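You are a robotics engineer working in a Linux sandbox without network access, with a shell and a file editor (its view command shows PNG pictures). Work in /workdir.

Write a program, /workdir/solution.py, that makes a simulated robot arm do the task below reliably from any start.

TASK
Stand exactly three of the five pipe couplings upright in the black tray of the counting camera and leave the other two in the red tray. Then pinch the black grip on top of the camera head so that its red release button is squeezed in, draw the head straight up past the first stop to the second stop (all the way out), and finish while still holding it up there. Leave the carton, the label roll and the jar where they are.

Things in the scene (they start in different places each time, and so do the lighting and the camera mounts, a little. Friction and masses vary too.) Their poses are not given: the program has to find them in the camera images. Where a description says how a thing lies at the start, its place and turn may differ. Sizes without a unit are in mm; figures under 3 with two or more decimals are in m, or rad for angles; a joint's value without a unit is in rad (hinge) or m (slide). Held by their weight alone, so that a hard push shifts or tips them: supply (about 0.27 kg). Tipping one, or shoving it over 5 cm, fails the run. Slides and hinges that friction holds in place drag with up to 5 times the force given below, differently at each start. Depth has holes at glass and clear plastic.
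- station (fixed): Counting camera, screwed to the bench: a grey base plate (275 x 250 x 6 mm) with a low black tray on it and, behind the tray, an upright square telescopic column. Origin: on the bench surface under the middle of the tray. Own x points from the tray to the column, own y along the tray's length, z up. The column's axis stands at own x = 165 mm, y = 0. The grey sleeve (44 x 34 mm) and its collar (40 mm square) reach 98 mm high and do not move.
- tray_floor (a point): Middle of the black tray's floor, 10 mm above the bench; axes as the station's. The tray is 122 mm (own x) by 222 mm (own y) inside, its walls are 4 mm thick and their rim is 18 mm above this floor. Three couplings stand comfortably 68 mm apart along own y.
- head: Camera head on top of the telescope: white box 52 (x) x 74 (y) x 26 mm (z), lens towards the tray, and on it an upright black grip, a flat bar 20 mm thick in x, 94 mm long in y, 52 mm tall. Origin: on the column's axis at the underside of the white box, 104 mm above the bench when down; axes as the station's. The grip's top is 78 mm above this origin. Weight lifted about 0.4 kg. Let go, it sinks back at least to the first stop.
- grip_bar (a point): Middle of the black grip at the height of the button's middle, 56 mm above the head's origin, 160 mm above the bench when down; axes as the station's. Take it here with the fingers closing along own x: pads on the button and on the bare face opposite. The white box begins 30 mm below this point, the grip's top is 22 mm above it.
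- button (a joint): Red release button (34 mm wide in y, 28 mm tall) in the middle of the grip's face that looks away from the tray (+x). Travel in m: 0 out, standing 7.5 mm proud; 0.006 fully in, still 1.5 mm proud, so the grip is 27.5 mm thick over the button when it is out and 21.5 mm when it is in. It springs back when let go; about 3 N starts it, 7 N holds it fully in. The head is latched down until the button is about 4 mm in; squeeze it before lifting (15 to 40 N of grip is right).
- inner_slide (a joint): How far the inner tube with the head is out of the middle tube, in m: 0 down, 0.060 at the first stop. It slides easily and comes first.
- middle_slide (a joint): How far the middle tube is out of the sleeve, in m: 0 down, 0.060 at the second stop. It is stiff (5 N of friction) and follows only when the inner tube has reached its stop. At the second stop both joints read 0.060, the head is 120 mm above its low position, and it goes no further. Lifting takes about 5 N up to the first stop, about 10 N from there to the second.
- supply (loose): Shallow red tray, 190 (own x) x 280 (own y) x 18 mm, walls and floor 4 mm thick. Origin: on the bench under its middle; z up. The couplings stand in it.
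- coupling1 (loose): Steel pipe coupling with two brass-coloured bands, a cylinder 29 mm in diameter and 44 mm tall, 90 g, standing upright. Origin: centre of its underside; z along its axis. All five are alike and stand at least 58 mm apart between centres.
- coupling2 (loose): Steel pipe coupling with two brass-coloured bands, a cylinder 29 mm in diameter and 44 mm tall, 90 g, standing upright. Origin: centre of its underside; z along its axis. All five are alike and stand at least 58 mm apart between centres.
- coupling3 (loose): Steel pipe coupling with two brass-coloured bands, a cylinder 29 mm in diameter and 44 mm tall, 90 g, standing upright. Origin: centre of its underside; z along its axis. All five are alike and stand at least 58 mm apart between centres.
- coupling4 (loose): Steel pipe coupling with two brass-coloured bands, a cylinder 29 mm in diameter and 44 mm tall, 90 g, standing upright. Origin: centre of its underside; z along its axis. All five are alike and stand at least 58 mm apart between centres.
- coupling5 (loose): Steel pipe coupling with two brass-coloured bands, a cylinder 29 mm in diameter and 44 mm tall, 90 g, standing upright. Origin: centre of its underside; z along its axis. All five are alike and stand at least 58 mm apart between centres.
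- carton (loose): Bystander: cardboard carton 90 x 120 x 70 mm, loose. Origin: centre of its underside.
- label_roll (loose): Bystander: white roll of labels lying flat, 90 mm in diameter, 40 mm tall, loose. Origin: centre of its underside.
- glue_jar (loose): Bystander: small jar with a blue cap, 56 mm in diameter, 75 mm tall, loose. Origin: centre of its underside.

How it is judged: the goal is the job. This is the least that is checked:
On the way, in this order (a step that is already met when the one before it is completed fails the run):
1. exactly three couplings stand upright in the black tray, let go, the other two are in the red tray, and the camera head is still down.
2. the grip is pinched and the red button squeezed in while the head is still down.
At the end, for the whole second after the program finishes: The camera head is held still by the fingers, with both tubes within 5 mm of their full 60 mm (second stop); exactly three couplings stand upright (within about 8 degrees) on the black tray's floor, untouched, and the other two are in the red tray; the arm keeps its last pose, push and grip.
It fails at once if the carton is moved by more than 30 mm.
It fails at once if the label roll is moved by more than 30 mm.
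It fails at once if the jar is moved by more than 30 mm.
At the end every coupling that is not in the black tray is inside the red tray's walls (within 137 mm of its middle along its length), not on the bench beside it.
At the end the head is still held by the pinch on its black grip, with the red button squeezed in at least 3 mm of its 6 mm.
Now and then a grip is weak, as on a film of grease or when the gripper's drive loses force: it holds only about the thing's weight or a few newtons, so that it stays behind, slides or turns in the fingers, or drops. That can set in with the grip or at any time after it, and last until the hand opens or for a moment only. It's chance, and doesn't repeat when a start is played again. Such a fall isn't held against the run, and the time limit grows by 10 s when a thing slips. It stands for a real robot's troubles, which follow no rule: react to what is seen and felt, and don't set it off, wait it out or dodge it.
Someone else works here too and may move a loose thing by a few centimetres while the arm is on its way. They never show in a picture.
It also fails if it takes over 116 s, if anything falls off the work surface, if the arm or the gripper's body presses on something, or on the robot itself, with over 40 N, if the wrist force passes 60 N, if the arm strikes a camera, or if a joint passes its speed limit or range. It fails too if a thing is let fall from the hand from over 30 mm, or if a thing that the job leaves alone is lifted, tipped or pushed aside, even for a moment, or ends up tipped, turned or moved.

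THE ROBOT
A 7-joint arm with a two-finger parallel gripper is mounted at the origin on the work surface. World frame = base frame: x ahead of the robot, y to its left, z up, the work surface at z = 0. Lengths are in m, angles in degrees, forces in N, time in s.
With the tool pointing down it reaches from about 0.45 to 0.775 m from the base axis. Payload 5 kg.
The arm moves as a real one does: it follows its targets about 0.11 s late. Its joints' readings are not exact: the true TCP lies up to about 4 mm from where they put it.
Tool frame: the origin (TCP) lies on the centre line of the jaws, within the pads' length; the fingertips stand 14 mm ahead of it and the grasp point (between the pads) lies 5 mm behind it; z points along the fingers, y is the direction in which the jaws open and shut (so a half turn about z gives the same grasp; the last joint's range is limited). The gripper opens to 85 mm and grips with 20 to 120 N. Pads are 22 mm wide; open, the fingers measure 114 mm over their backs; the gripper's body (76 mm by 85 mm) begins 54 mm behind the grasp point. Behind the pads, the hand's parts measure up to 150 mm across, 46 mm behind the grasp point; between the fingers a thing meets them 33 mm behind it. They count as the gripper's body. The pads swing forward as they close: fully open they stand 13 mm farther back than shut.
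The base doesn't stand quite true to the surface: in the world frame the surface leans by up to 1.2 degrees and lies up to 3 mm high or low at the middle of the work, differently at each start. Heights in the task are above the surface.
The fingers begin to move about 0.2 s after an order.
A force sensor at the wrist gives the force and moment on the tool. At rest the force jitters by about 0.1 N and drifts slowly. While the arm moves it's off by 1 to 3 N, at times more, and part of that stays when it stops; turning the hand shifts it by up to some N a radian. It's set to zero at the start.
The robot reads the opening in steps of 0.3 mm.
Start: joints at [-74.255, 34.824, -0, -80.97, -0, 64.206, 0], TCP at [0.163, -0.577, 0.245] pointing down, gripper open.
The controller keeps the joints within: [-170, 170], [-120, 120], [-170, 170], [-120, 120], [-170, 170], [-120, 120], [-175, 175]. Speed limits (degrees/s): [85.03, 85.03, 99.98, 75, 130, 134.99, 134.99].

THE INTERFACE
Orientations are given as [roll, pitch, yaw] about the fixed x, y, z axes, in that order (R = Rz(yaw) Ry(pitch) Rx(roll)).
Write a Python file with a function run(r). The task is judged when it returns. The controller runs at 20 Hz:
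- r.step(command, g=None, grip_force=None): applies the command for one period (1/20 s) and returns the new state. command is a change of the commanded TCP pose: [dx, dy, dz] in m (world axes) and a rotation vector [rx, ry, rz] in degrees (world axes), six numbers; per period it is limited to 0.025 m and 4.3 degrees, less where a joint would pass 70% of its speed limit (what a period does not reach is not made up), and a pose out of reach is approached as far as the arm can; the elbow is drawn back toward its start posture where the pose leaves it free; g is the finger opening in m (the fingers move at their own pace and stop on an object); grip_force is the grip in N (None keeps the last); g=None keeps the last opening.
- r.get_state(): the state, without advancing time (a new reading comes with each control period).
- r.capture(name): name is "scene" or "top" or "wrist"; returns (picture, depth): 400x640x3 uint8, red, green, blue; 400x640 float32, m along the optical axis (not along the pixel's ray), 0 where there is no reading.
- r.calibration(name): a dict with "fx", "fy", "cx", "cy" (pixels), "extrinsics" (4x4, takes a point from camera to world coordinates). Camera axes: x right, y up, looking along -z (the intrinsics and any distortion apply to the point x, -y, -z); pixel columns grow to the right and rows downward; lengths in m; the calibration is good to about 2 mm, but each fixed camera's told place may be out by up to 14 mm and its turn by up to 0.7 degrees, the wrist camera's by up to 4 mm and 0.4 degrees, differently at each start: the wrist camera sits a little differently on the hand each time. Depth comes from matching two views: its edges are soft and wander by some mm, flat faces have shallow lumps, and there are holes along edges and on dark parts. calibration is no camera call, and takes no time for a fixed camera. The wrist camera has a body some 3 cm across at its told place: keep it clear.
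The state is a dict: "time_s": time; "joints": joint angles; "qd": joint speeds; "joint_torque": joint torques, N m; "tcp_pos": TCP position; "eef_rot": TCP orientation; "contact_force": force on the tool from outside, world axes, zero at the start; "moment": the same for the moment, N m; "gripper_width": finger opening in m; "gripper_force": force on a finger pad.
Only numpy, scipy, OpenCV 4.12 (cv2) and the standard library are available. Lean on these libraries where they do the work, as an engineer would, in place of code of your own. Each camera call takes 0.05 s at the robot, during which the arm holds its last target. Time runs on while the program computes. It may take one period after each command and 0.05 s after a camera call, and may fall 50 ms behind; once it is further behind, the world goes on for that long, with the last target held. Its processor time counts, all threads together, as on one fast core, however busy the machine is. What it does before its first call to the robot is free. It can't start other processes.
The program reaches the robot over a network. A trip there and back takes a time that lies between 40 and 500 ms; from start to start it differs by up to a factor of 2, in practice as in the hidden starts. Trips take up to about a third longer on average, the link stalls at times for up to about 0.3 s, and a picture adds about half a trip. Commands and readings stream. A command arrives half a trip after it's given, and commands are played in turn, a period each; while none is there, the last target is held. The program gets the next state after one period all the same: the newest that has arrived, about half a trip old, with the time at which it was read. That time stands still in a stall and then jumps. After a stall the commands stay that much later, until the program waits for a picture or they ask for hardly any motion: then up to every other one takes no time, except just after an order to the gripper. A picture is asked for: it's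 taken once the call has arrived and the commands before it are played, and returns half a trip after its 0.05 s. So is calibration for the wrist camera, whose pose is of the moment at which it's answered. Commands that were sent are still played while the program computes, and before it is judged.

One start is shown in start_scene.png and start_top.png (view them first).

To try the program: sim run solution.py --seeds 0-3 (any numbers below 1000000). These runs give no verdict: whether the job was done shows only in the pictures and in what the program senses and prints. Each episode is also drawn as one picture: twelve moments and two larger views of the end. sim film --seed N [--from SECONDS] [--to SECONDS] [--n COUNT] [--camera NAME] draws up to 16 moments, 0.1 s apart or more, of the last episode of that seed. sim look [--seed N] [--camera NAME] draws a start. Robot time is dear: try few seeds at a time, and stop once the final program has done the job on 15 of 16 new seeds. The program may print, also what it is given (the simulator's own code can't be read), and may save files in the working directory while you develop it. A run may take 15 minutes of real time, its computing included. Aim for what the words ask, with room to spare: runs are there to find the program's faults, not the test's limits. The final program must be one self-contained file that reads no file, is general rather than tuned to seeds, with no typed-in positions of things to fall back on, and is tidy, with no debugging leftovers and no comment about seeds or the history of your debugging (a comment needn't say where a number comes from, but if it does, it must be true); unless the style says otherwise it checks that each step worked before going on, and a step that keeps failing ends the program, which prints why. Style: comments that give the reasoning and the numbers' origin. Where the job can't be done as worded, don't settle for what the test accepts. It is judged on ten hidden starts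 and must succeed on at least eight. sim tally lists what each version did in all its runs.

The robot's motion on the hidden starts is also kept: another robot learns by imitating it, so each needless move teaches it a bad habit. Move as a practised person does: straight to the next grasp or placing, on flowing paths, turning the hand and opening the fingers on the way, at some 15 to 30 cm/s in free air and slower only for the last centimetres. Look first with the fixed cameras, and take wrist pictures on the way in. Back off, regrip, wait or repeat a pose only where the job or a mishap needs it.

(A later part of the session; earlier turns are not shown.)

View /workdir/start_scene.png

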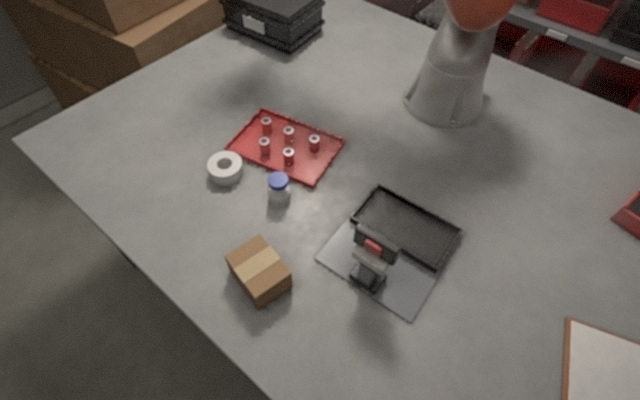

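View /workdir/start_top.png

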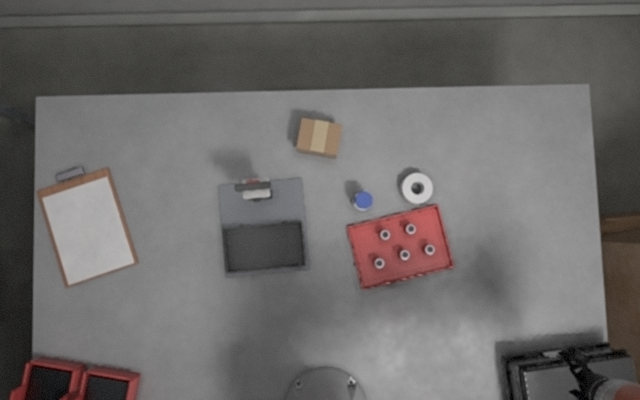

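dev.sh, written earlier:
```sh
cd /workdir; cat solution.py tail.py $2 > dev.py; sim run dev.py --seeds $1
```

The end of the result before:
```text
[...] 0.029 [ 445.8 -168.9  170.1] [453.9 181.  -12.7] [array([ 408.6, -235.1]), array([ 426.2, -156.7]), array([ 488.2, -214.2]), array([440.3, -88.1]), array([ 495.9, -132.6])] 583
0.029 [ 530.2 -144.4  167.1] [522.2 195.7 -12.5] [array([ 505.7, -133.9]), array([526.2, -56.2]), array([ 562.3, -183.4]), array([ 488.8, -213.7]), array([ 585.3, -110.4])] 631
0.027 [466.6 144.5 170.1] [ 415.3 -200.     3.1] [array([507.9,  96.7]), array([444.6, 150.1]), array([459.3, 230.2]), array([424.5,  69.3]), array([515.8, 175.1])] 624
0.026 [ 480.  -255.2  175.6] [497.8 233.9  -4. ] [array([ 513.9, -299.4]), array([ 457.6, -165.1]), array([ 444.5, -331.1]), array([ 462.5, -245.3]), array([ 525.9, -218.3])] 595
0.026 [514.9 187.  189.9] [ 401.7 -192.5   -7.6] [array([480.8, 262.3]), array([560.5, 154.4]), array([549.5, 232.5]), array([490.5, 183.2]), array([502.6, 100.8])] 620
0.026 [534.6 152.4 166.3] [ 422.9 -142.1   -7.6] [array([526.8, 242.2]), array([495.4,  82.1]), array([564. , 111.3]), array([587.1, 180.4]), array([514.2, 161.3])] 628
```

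```bash
cd /workdir; bash dev.sh 2-2
```

```text
seed 2: ran (36.12 s, 0.34 s of it while the program computed)
  peaks (forces smoothed over 0.04 s; joint_speed as a share of its limit): {'wrist_N': 37.48, 'joint_speed': 0.7}
  printed:
    0.0 look 31ms pl [ 9.1 17.4  4. ] R [ 529.8 -144.3  167.2] B [522.2 196.5 -11.4] U-(488,-216,48) U-(563,-184,48) U-(507,-133,48) U-(526,-57,48) U-(584,-111,48)
        centre_on_fingers [1.1]
    3.7 look 65ms pl [ 1.1 13.2 -1. ] R [ 517.3 -142.8  167.2] B [509.9 193.  -11.9] U-(477,-220,48) U-(552,-188,48) U+(497,-138,48) U+(514,-61,48) U+(573,-114,48)
        grasp dyaw 40 w 29 h 34
        closed 6.1 w 27.3 gf 26 [-0.8  0.7  4.9]
    8.5 look 51ms pl [ 2.5 14.1 -1.4] R [ 517.3 -142.8  167.2] B [511.3 193.7 -11.8] U-(477,-220,48) U-(552,-188,48) U-(497,-138,48) U+(514,-61,48) U-(573,-114,48)
        hang [  30.4 1000. ]
        released 9.7 maxF 3.3
    12.2 look 53ms pl [ 1.4 12.6 -1.1] R [ 518.2 -144.1  167.1] B [511.3 193.7 -11.8] U-(477,-220,48) U+(553,-187,48) U+(497,-140,48) U-(525,260,54) U+(574,-117,48)
        grasp dyaw -80 w 29 h 34
        closed 15.6 w 27.3 gf 26 [-1.7 -0.1  4.6]
    18.3 look 46ms pl [ 2.  13.4 -1.4] R [ 518.2 -144.1  167.1] B [511.1 194.8 -11.4] U-(477,-220,48) U-(553,-187,48) U-(497,-140,48) U+(524,261,54) U+(574,-117,48)
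        hang [  30. 1000.]
        released 19.6 maxF 6.0
    21.9 look 52ms pl [ 0.5 12.6 -0.9] R [ 516.5 -143.8  167.4] B [511.1 194.8 -11.4] U+(478,-215,48) U+(551,-187,48) U+(496,-140,48) U-(524,261,54) U-(511,195,54)
        grasp dyaw 0 w 29 h 34
        closed 23.4 w 27.3 gf 26 [-0.9  0.2  4.6]
    25.6 look 44ms pl [ 1.9 13.7 -1.4] R [ 516.5 -143.8  167.4] B [510.5 194.6 -11.6] U-(478,-215,48) U-(551,-187,48) U+(496,-140,48) U-(524,261,54) U+(510,197,54)
        hang [  30.6 1000. ]
        released 26.8 maxF 1.9
    28.6 look 50ms pl [ 1.8 12.8  0.1] R [ 516.5 -143.8  167.4] B [512.5 194.2 -11.7] U-(478,-215,48) U-(551,-187,48) U+(499,129,54) U+(527,259,54) U+(513,197,54)
        grip [672.1 156.7 181.4]
        closed 30.3 w 20.7 gf 43 [-1.7 -0.2  7.3]
        drawn 32.9 True [ -0.4  -0.1 -13.3] w 20.7
    33.4 look 41ms pl [ 2.4 13.2 -0.4] R [ 516.5 -143.8  167.4] B [511.9 194.  -11.9] U-(478,-215,48) U-(551,-187,48) U+(499,129,54) U+(525,260,54) U+(512,197,54)
        head_rise [119.3   1.3]
    done: three couplings stand in the black tray and the head is held at the second stop
    end F [  2.3   0.3 -37.2] w 20.7
    rec/r2198433.pkl
seed 2 drawn, picture: /workdir/pics/film_11_2.png
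1 run
```

View /workdir/pics/film_11_2.png

```bash
cd /workdir; cat > show.py <<'E'
import pickle,sys,numpy as np,cv2
np.set_printoptions(precision=1,suppress=True,linewidth=200)
d=pickle.load(open(sys.argv[1],'rb'))
ims=[p[1][0][...,::-1] for p in d['pics']]
while len(ims)%3: ims.append(ims[0]*0)
cv2.imwrite('pics/s.png',cv2.resize(np.vstack([np.hstack(ims[i:i+3]) for i in range(0,len(ims),3)]),None,fx=.8,fy=.8,interpolation=cv2.INTER_AREA))
if len(sys.argv)>2:
  for c,g,s in d['log']:
    if float(sys.argv[2])<=s['time_s']<=float(sys.argv[3]): print('%.2f'%s['time_s'],c[:3]*1e3,g,s['tcp_pos']*1e3,s['contact_force'],'%.1f %.0f'%(s['gripper_width']*1e3,s['gripper_force']))
E
python3 show.py rec/r2198433.pkl 29.3 34
```

View /workdir/pics/s.png

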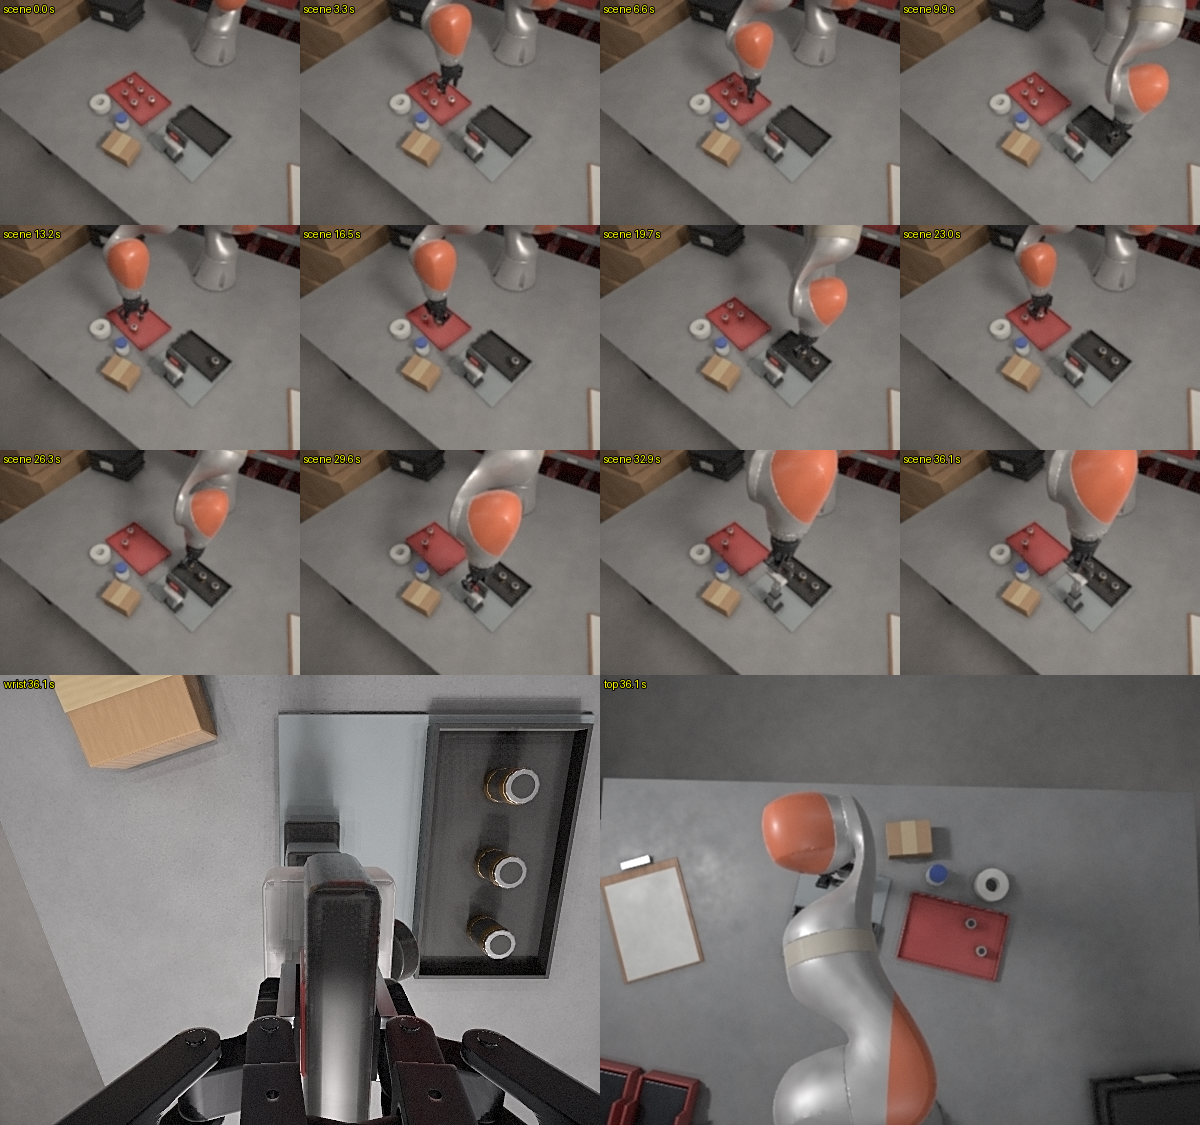

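```text
29.34 [ 0.   0.  -2.4] 0.055 [672.4 156.8 195.4] [ 0.5 -0.4  0.2] 55.1 0
29.39 [ 0.   0.  -2.4] 0.055 [672.7 156.6 188.2] [ 0.8 -0.9 -0.2] 55.1 0
29.44 [ 0.   0.  -2.4] 0.055 [672.7 156.5 181.8] [ 0.2 -0.3 -0.8] 55.1 0
29.49 [ 0.   0.  -2.4] 0.055 [672.7 156.5 176.7] [ 0.7 -0.4 -1.2] 55.1 0
29.54 [ 0.   0.  -1.8] 0.055 [672.7 156.6 173. ] [ 0.5  0.2 -0.3] 55.1 0
29.59 [ 0.   0.  -1.2] 0.055 [672.7 156.6 170.2] [ 0.  -0.7 -0. ] 55.1 0
29.64 [0. 0. 0.] 0.0 [672.8 156.6 167.6] [ 0.1 -0.7  0.1] 55.1 0
29.69 [0. 0. 0.] 0.0 [672.8 156.6 165.2] [-0.4  0.1  0.2] 55.1 0
29.74 [0. 0. 0.] 0.0 [672.8 156.6 162.7] [-0.6 -0.  -0.1] 55.1 0
29.79 [0. 0. 0.] 0.0 [672.8 156.6 160.6] [-0.4 -0.5 -0.7] 55.1 0
29.84 [0. 0. 0.] 0.0 [672.8 156.5 159. ] [-0.5 -0.4 -1.1] 55.1 0
29.89 [0. 0. 0.] 0.0 [672.7 156.6 158.2] [-0.6 -0.5 -0.5] 55.1 0
29.94 [0. 0. 0.] 0.0 [672.8 156.5 157.9] [-0.5 -0.5 -0.2] 55.1 0
29.99 [0. 0. 0.] 0.0 [672.8 156.5 157.8] [-0.2 -0.5 -0.1] 54.5 0
30.04 [0. 0. 0.] 0.0 [672.8 156.6 157.8] [-0.4 -0.3 -0.1] 47.9 0
30.09 [0. 0. 0.] 0.0 [672.8 156.6 157.8] [-0.4 -0.3 -0. ] 40.5 0
30.14 [0. 0. 0.] 0.0 [672.8 156.5 157.8] [-0.8 -0.6  0.8] 33.0 1
30.19 [0. 0. 0.] 0.0 [673.1 156.6 158. ] [ 4.4 -1.5  4. ] 25.5 2
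30.24 [0. 0. 0.] 0.0 [673.1 156.5 158.1] [-3.  -0.2  6.9] 20.7 42
30.29 [0. 0. 0.] 0.0 [673.  156.7 158.1] [-1.7 -0.6  7.3] 20.7 43
30.34 [-0.  -0.   1.4] None [673.  156.6 158.1] [-1.8 -0.6  7.4] 20.7 43
30.39 [-0.  -0.   2.5] None [673.  156.6 158.1] [-1.7 -0.5  7.3] 20.7 43
30.44 [-0.  -0.1  3.9] None [673.  156.6 158.1] [-1.8 -0.6  7.3] 20.7 43
30.49 [-0.  -0.1  3.9] None [673.  156.6 158.1] [-1.8 -0.6  7.2] 20.7 43
30.54 [-0.  -0.1  3.9] None [672.9 156.6 158.2] [-1.4 -0.5  3.3] 20.7 42
30.59 [-0.  -0.1  3.9] None [672.8 156.6 158.5] [ 0.4 -0.2 -7.5] 20.7 41
30.64 [-0.  -0.1  3.9] None [672.7 156.6 160. ] [ 0.8 -0.3 -7.3] 20.7 41
30.69 [-0.  -0.1  3.9] None [672.7 156.5 162.8] [ 0.3 -0.2 -7. ] 20.7 41
30.74 [-0.  -0.1  3.9] None [672.7 156.4 166.3] [ 0.7 -0.2 -6.3] 20.7 41
30.79 [-0.  -0.1  3.9] None [672.7 156.3 170.1] [ 0.3 -0.6 -6.5] 20.7 41
30.84 [-0.  -0.1  3.9] None [672.7 156.3 174.1] [ 0.1 -0.8 -6.3] 20.7 41
30.89 [-0.  -0.1  3.9] None [672.7 156.2 178. ] [ 0.1 -0.8 -6.6] 20.7 41
30.94 [-0.  -0.1  3.9] None [672.7 156.2 182. ] [-0.1 -1.1 -6. ] 20.7 41
30.99 [-0.  -0.1  3.9] None [672.7 156.2 185.9] [ 0.1 -1.  -6.3] 20.7 41
31.04 [-0.  -0.1  3.9] None [672.7 156.1 189.9] [ 0.1 -0.5 -6.7] 20.7 41
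31.09 [-0.  -0.1  3.9] None [672.7 156.  193.8] [-0.2 -0.8 -6.2] 20.7 41
31.14 [-0.  -0.1  3.9] None [672.7 156.  197.8] [ 0.1 -0.6 -6.5] 20.7 41
31.19 [-0.  -0.1  3.9] None [672.7 156.  201.7] [-0.  -1.1 -6.4] 20.7 41
31.24 [-0.  -0.1  3.9] None [672.7 155.9 205.7] [ 0.2 -1.6 -6.2] 20.7 41
31.29 [-0.  -0.1  3.9] None [672.7 155.9 209.6] [-0.  -1.1 -6.3] 20.7 41
31.34 [-0.  -0.1  3.9] None [672.7 155.8 213.6] [-0.  -1.6 -6.1] 20.7 41
31.39 [-0.  -0.1  3.9] None [672.6 155.8 217.5] [-0.4 -0.7 -6.2] 20.7 41
31.44 [-0.  -0.1  3.9] None [672.6 155.7 221.3] [  1.3  -1.  -13.8] 20.7 41
31.49 [-0.  -0.1  3.9] None [672.5 155.6 225.1] [  0.7  -0.6 -13.9] 20.7 41
31.54 [-0.  -0.1  3.9] None [672.5 155.6 229. ] [  0.   -0.9 -13.9] 20.7 41
31.59 [-0.  -0.1  3.9] None [672.5 155.5 232.9] [  0.6  -1.2 -14.3] 20.7 41
31.64 [-0.  -0.1  3.9] None [672.5 155.5 236.9] [  0.8  -0.8 -13.3] 20.7 41
31.69 [-0.  -0.   3.7] None [672.5 155.4 240.8] [  0.2  -0.7 -13.8] 20.7 41
31.74 [-0.  -0.   2.7] None [672.5 155.3 244.8] [  0.9  -1.1 -13.6] 20.7 41
31.78 [-0.  -0.   2.5] None [672.4 155.3 248. ] [  0.3  -1.  -13.5] 20.7 41
31.84 [-0.  -0.   2.5] None [672.5 155.2 252.6] [  0.2  -0.6 -14.1] 20.7 41
31.89 [-0.  -0.   1.8] None [672.4 155.2 256.5] [  0.1  -0.2 -13.9] 20.7 41
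31.94 [-0.  -0.   1.2] None [672.5 155.1 260.3] [ -0.2  -0.5 -13.4] 20.7 41
31.99 [-0.  -0.   0.3] None [672.5 155.1 263.7] [ -0.1  -0.5 -13.5] 20.7 41
32.04 [-0.  -0.   0.3] None [672.5 155.1 266.5] [ -0.4  -0.4 -13.1] 20.7 41
32.09 [-0.  -0.   0.3] None [672.4 155.1 269. ] [ -0.3  -0.9 -13.2] 20.7 41
32.14 [-0.  -0.   0.3] None [672.4 155.  271.2] [ -0.3  -0.5 -12.9] 20.7 41
32.19 [-0.  -0.   0.3] None [672.4 155.  272.9] [ -0.1  -0.2 -12.8] 20.7 41
32.24 [-0.  -0.   0.3] None [672.4 155.  273.9] [ -0.5  -0.6 -12.7] 20.7 41
32.29 [-0.  -0.   0.3] None [672.4 155.  274.4] [ -0.2  -0.5 -13.1] 20.7 41
32.34 [-0.  -0.   0.3] None [672.4 155.  274.7] [ -0.   -0.3 -13. ] 20.7 41
32.39 [-0.  -0.   0.3] None [672.4 154.9 275.1] [ -0.2  -0.3 -13.2] 20.7 41
32.43 [-0.  -0.   0.3] None [672.4 155.  275.3] [ -0.4  -0.5 -13.3] 20.7 41
32.49 [-0.  -0.   0.3] None [672.4 155.  275.7] [ -0.3  -0.5 -13.1] 20.7 41
32.54 [-0.  -0.   0.3] None [672.4 154.9 276. ] [ -0.4  -0.4 -13.1] 20.7 41
32.59 [-0.  -0.   0.3] None [672.4 155.  276.2] [ -0.4  -0.6 -13.1] 20.7 41
32.64 [-0.  -0.   0.3] None [672.4 155.  276.6] [ -0.4  -0.4 -13.4] 20.7 41
32.69 [-0.  -0.   0.3] None [672.4 154.9 276.9] [ -0.3  -0.5 -13.3] 20.7 41
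32.74 [-0.  -0.   0.3] None [672.4 155.  277.2] [ -0.4  -0.4 -13.2] 20.7 41
32.79 [-0.  -0.   0.3] None [672.4 155.  277.5] [ -0.2  -0.4 -13.2] 20.7 41
32.84 [-0.  -0.   0.3] None [672.4 154.9 277.8] [ -0.6  -0.1 -13.2] 20.7 41
32.89 [-0.  -0.   0.3] None [672.4 155.  278.1] [ -0.5  -0.4 -13.3] 20.7 41
32.94 [-0.  -0.   0.3] None [672.4 155.  278.4] [ -0.4  -0.5 -13.3] 20.7 41
32.98 [0. 0. 0.] None [672.4 154.9 278.5] [  0.1  -0.2 -19.6] 20.7 40
33.04 [0. 0. 0.] None [672.3 154.9 278.6] [  0.7  -0.  -24.2] 20.7 40
33.43 [0. 0. 0.] None [672.1 154.8 278.9] [  2.4   0.4 -37.4] 20.7 41
33.48 [0. 0. 0.] None [672.1 154.9 279. ] [  2.4   0.4 -37.4] 20.7 41
33.53 [0. 0. 0.] None [672.1 154.9 278.9] [  2.4   0.3 -37.3] 20.7 41
33.58 [0. 0. 0.] None [672.1 154.9 278.9] [  2.3   0.4 -37.4] 20.7 41
33.63 [0. 0. 0.] None [672.1 154.8 278.8] [  2.3   0.4 -37.3] 20.7 41
33.68 [0. 0. 0.] None [672.1 154.8 278.9] [  2.3   0.3 -37.4] 20.7 41
33.73 [0. 0. 0.] None [672.1 154.9 279. ] [  2.4   0.4 -37.4] 20.7 41
33.78 [0. 0. 0.] None [672.1 154.9 278.9] [  2.2   0.4 -37.3] 20.7 41
33.83 [0. 0. 0.] None [672.1 154.9 278.9] [  2.3   0.4 -37.3] 20.7 41
33.88 [0. 0. 0.] None [672.1 154.9 278.8] [  2.2   0.4 -37.3] 20.7 41
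33.93 [0. 0. 0.] None [672.1 154.8 278.9] [  2.4   0.3 -37.4] 20.7 41
33.98 [0. 0. 0.] None [672.1 154.8 278.9] [  2.4   0.4 -37.3] 20.7 41
```

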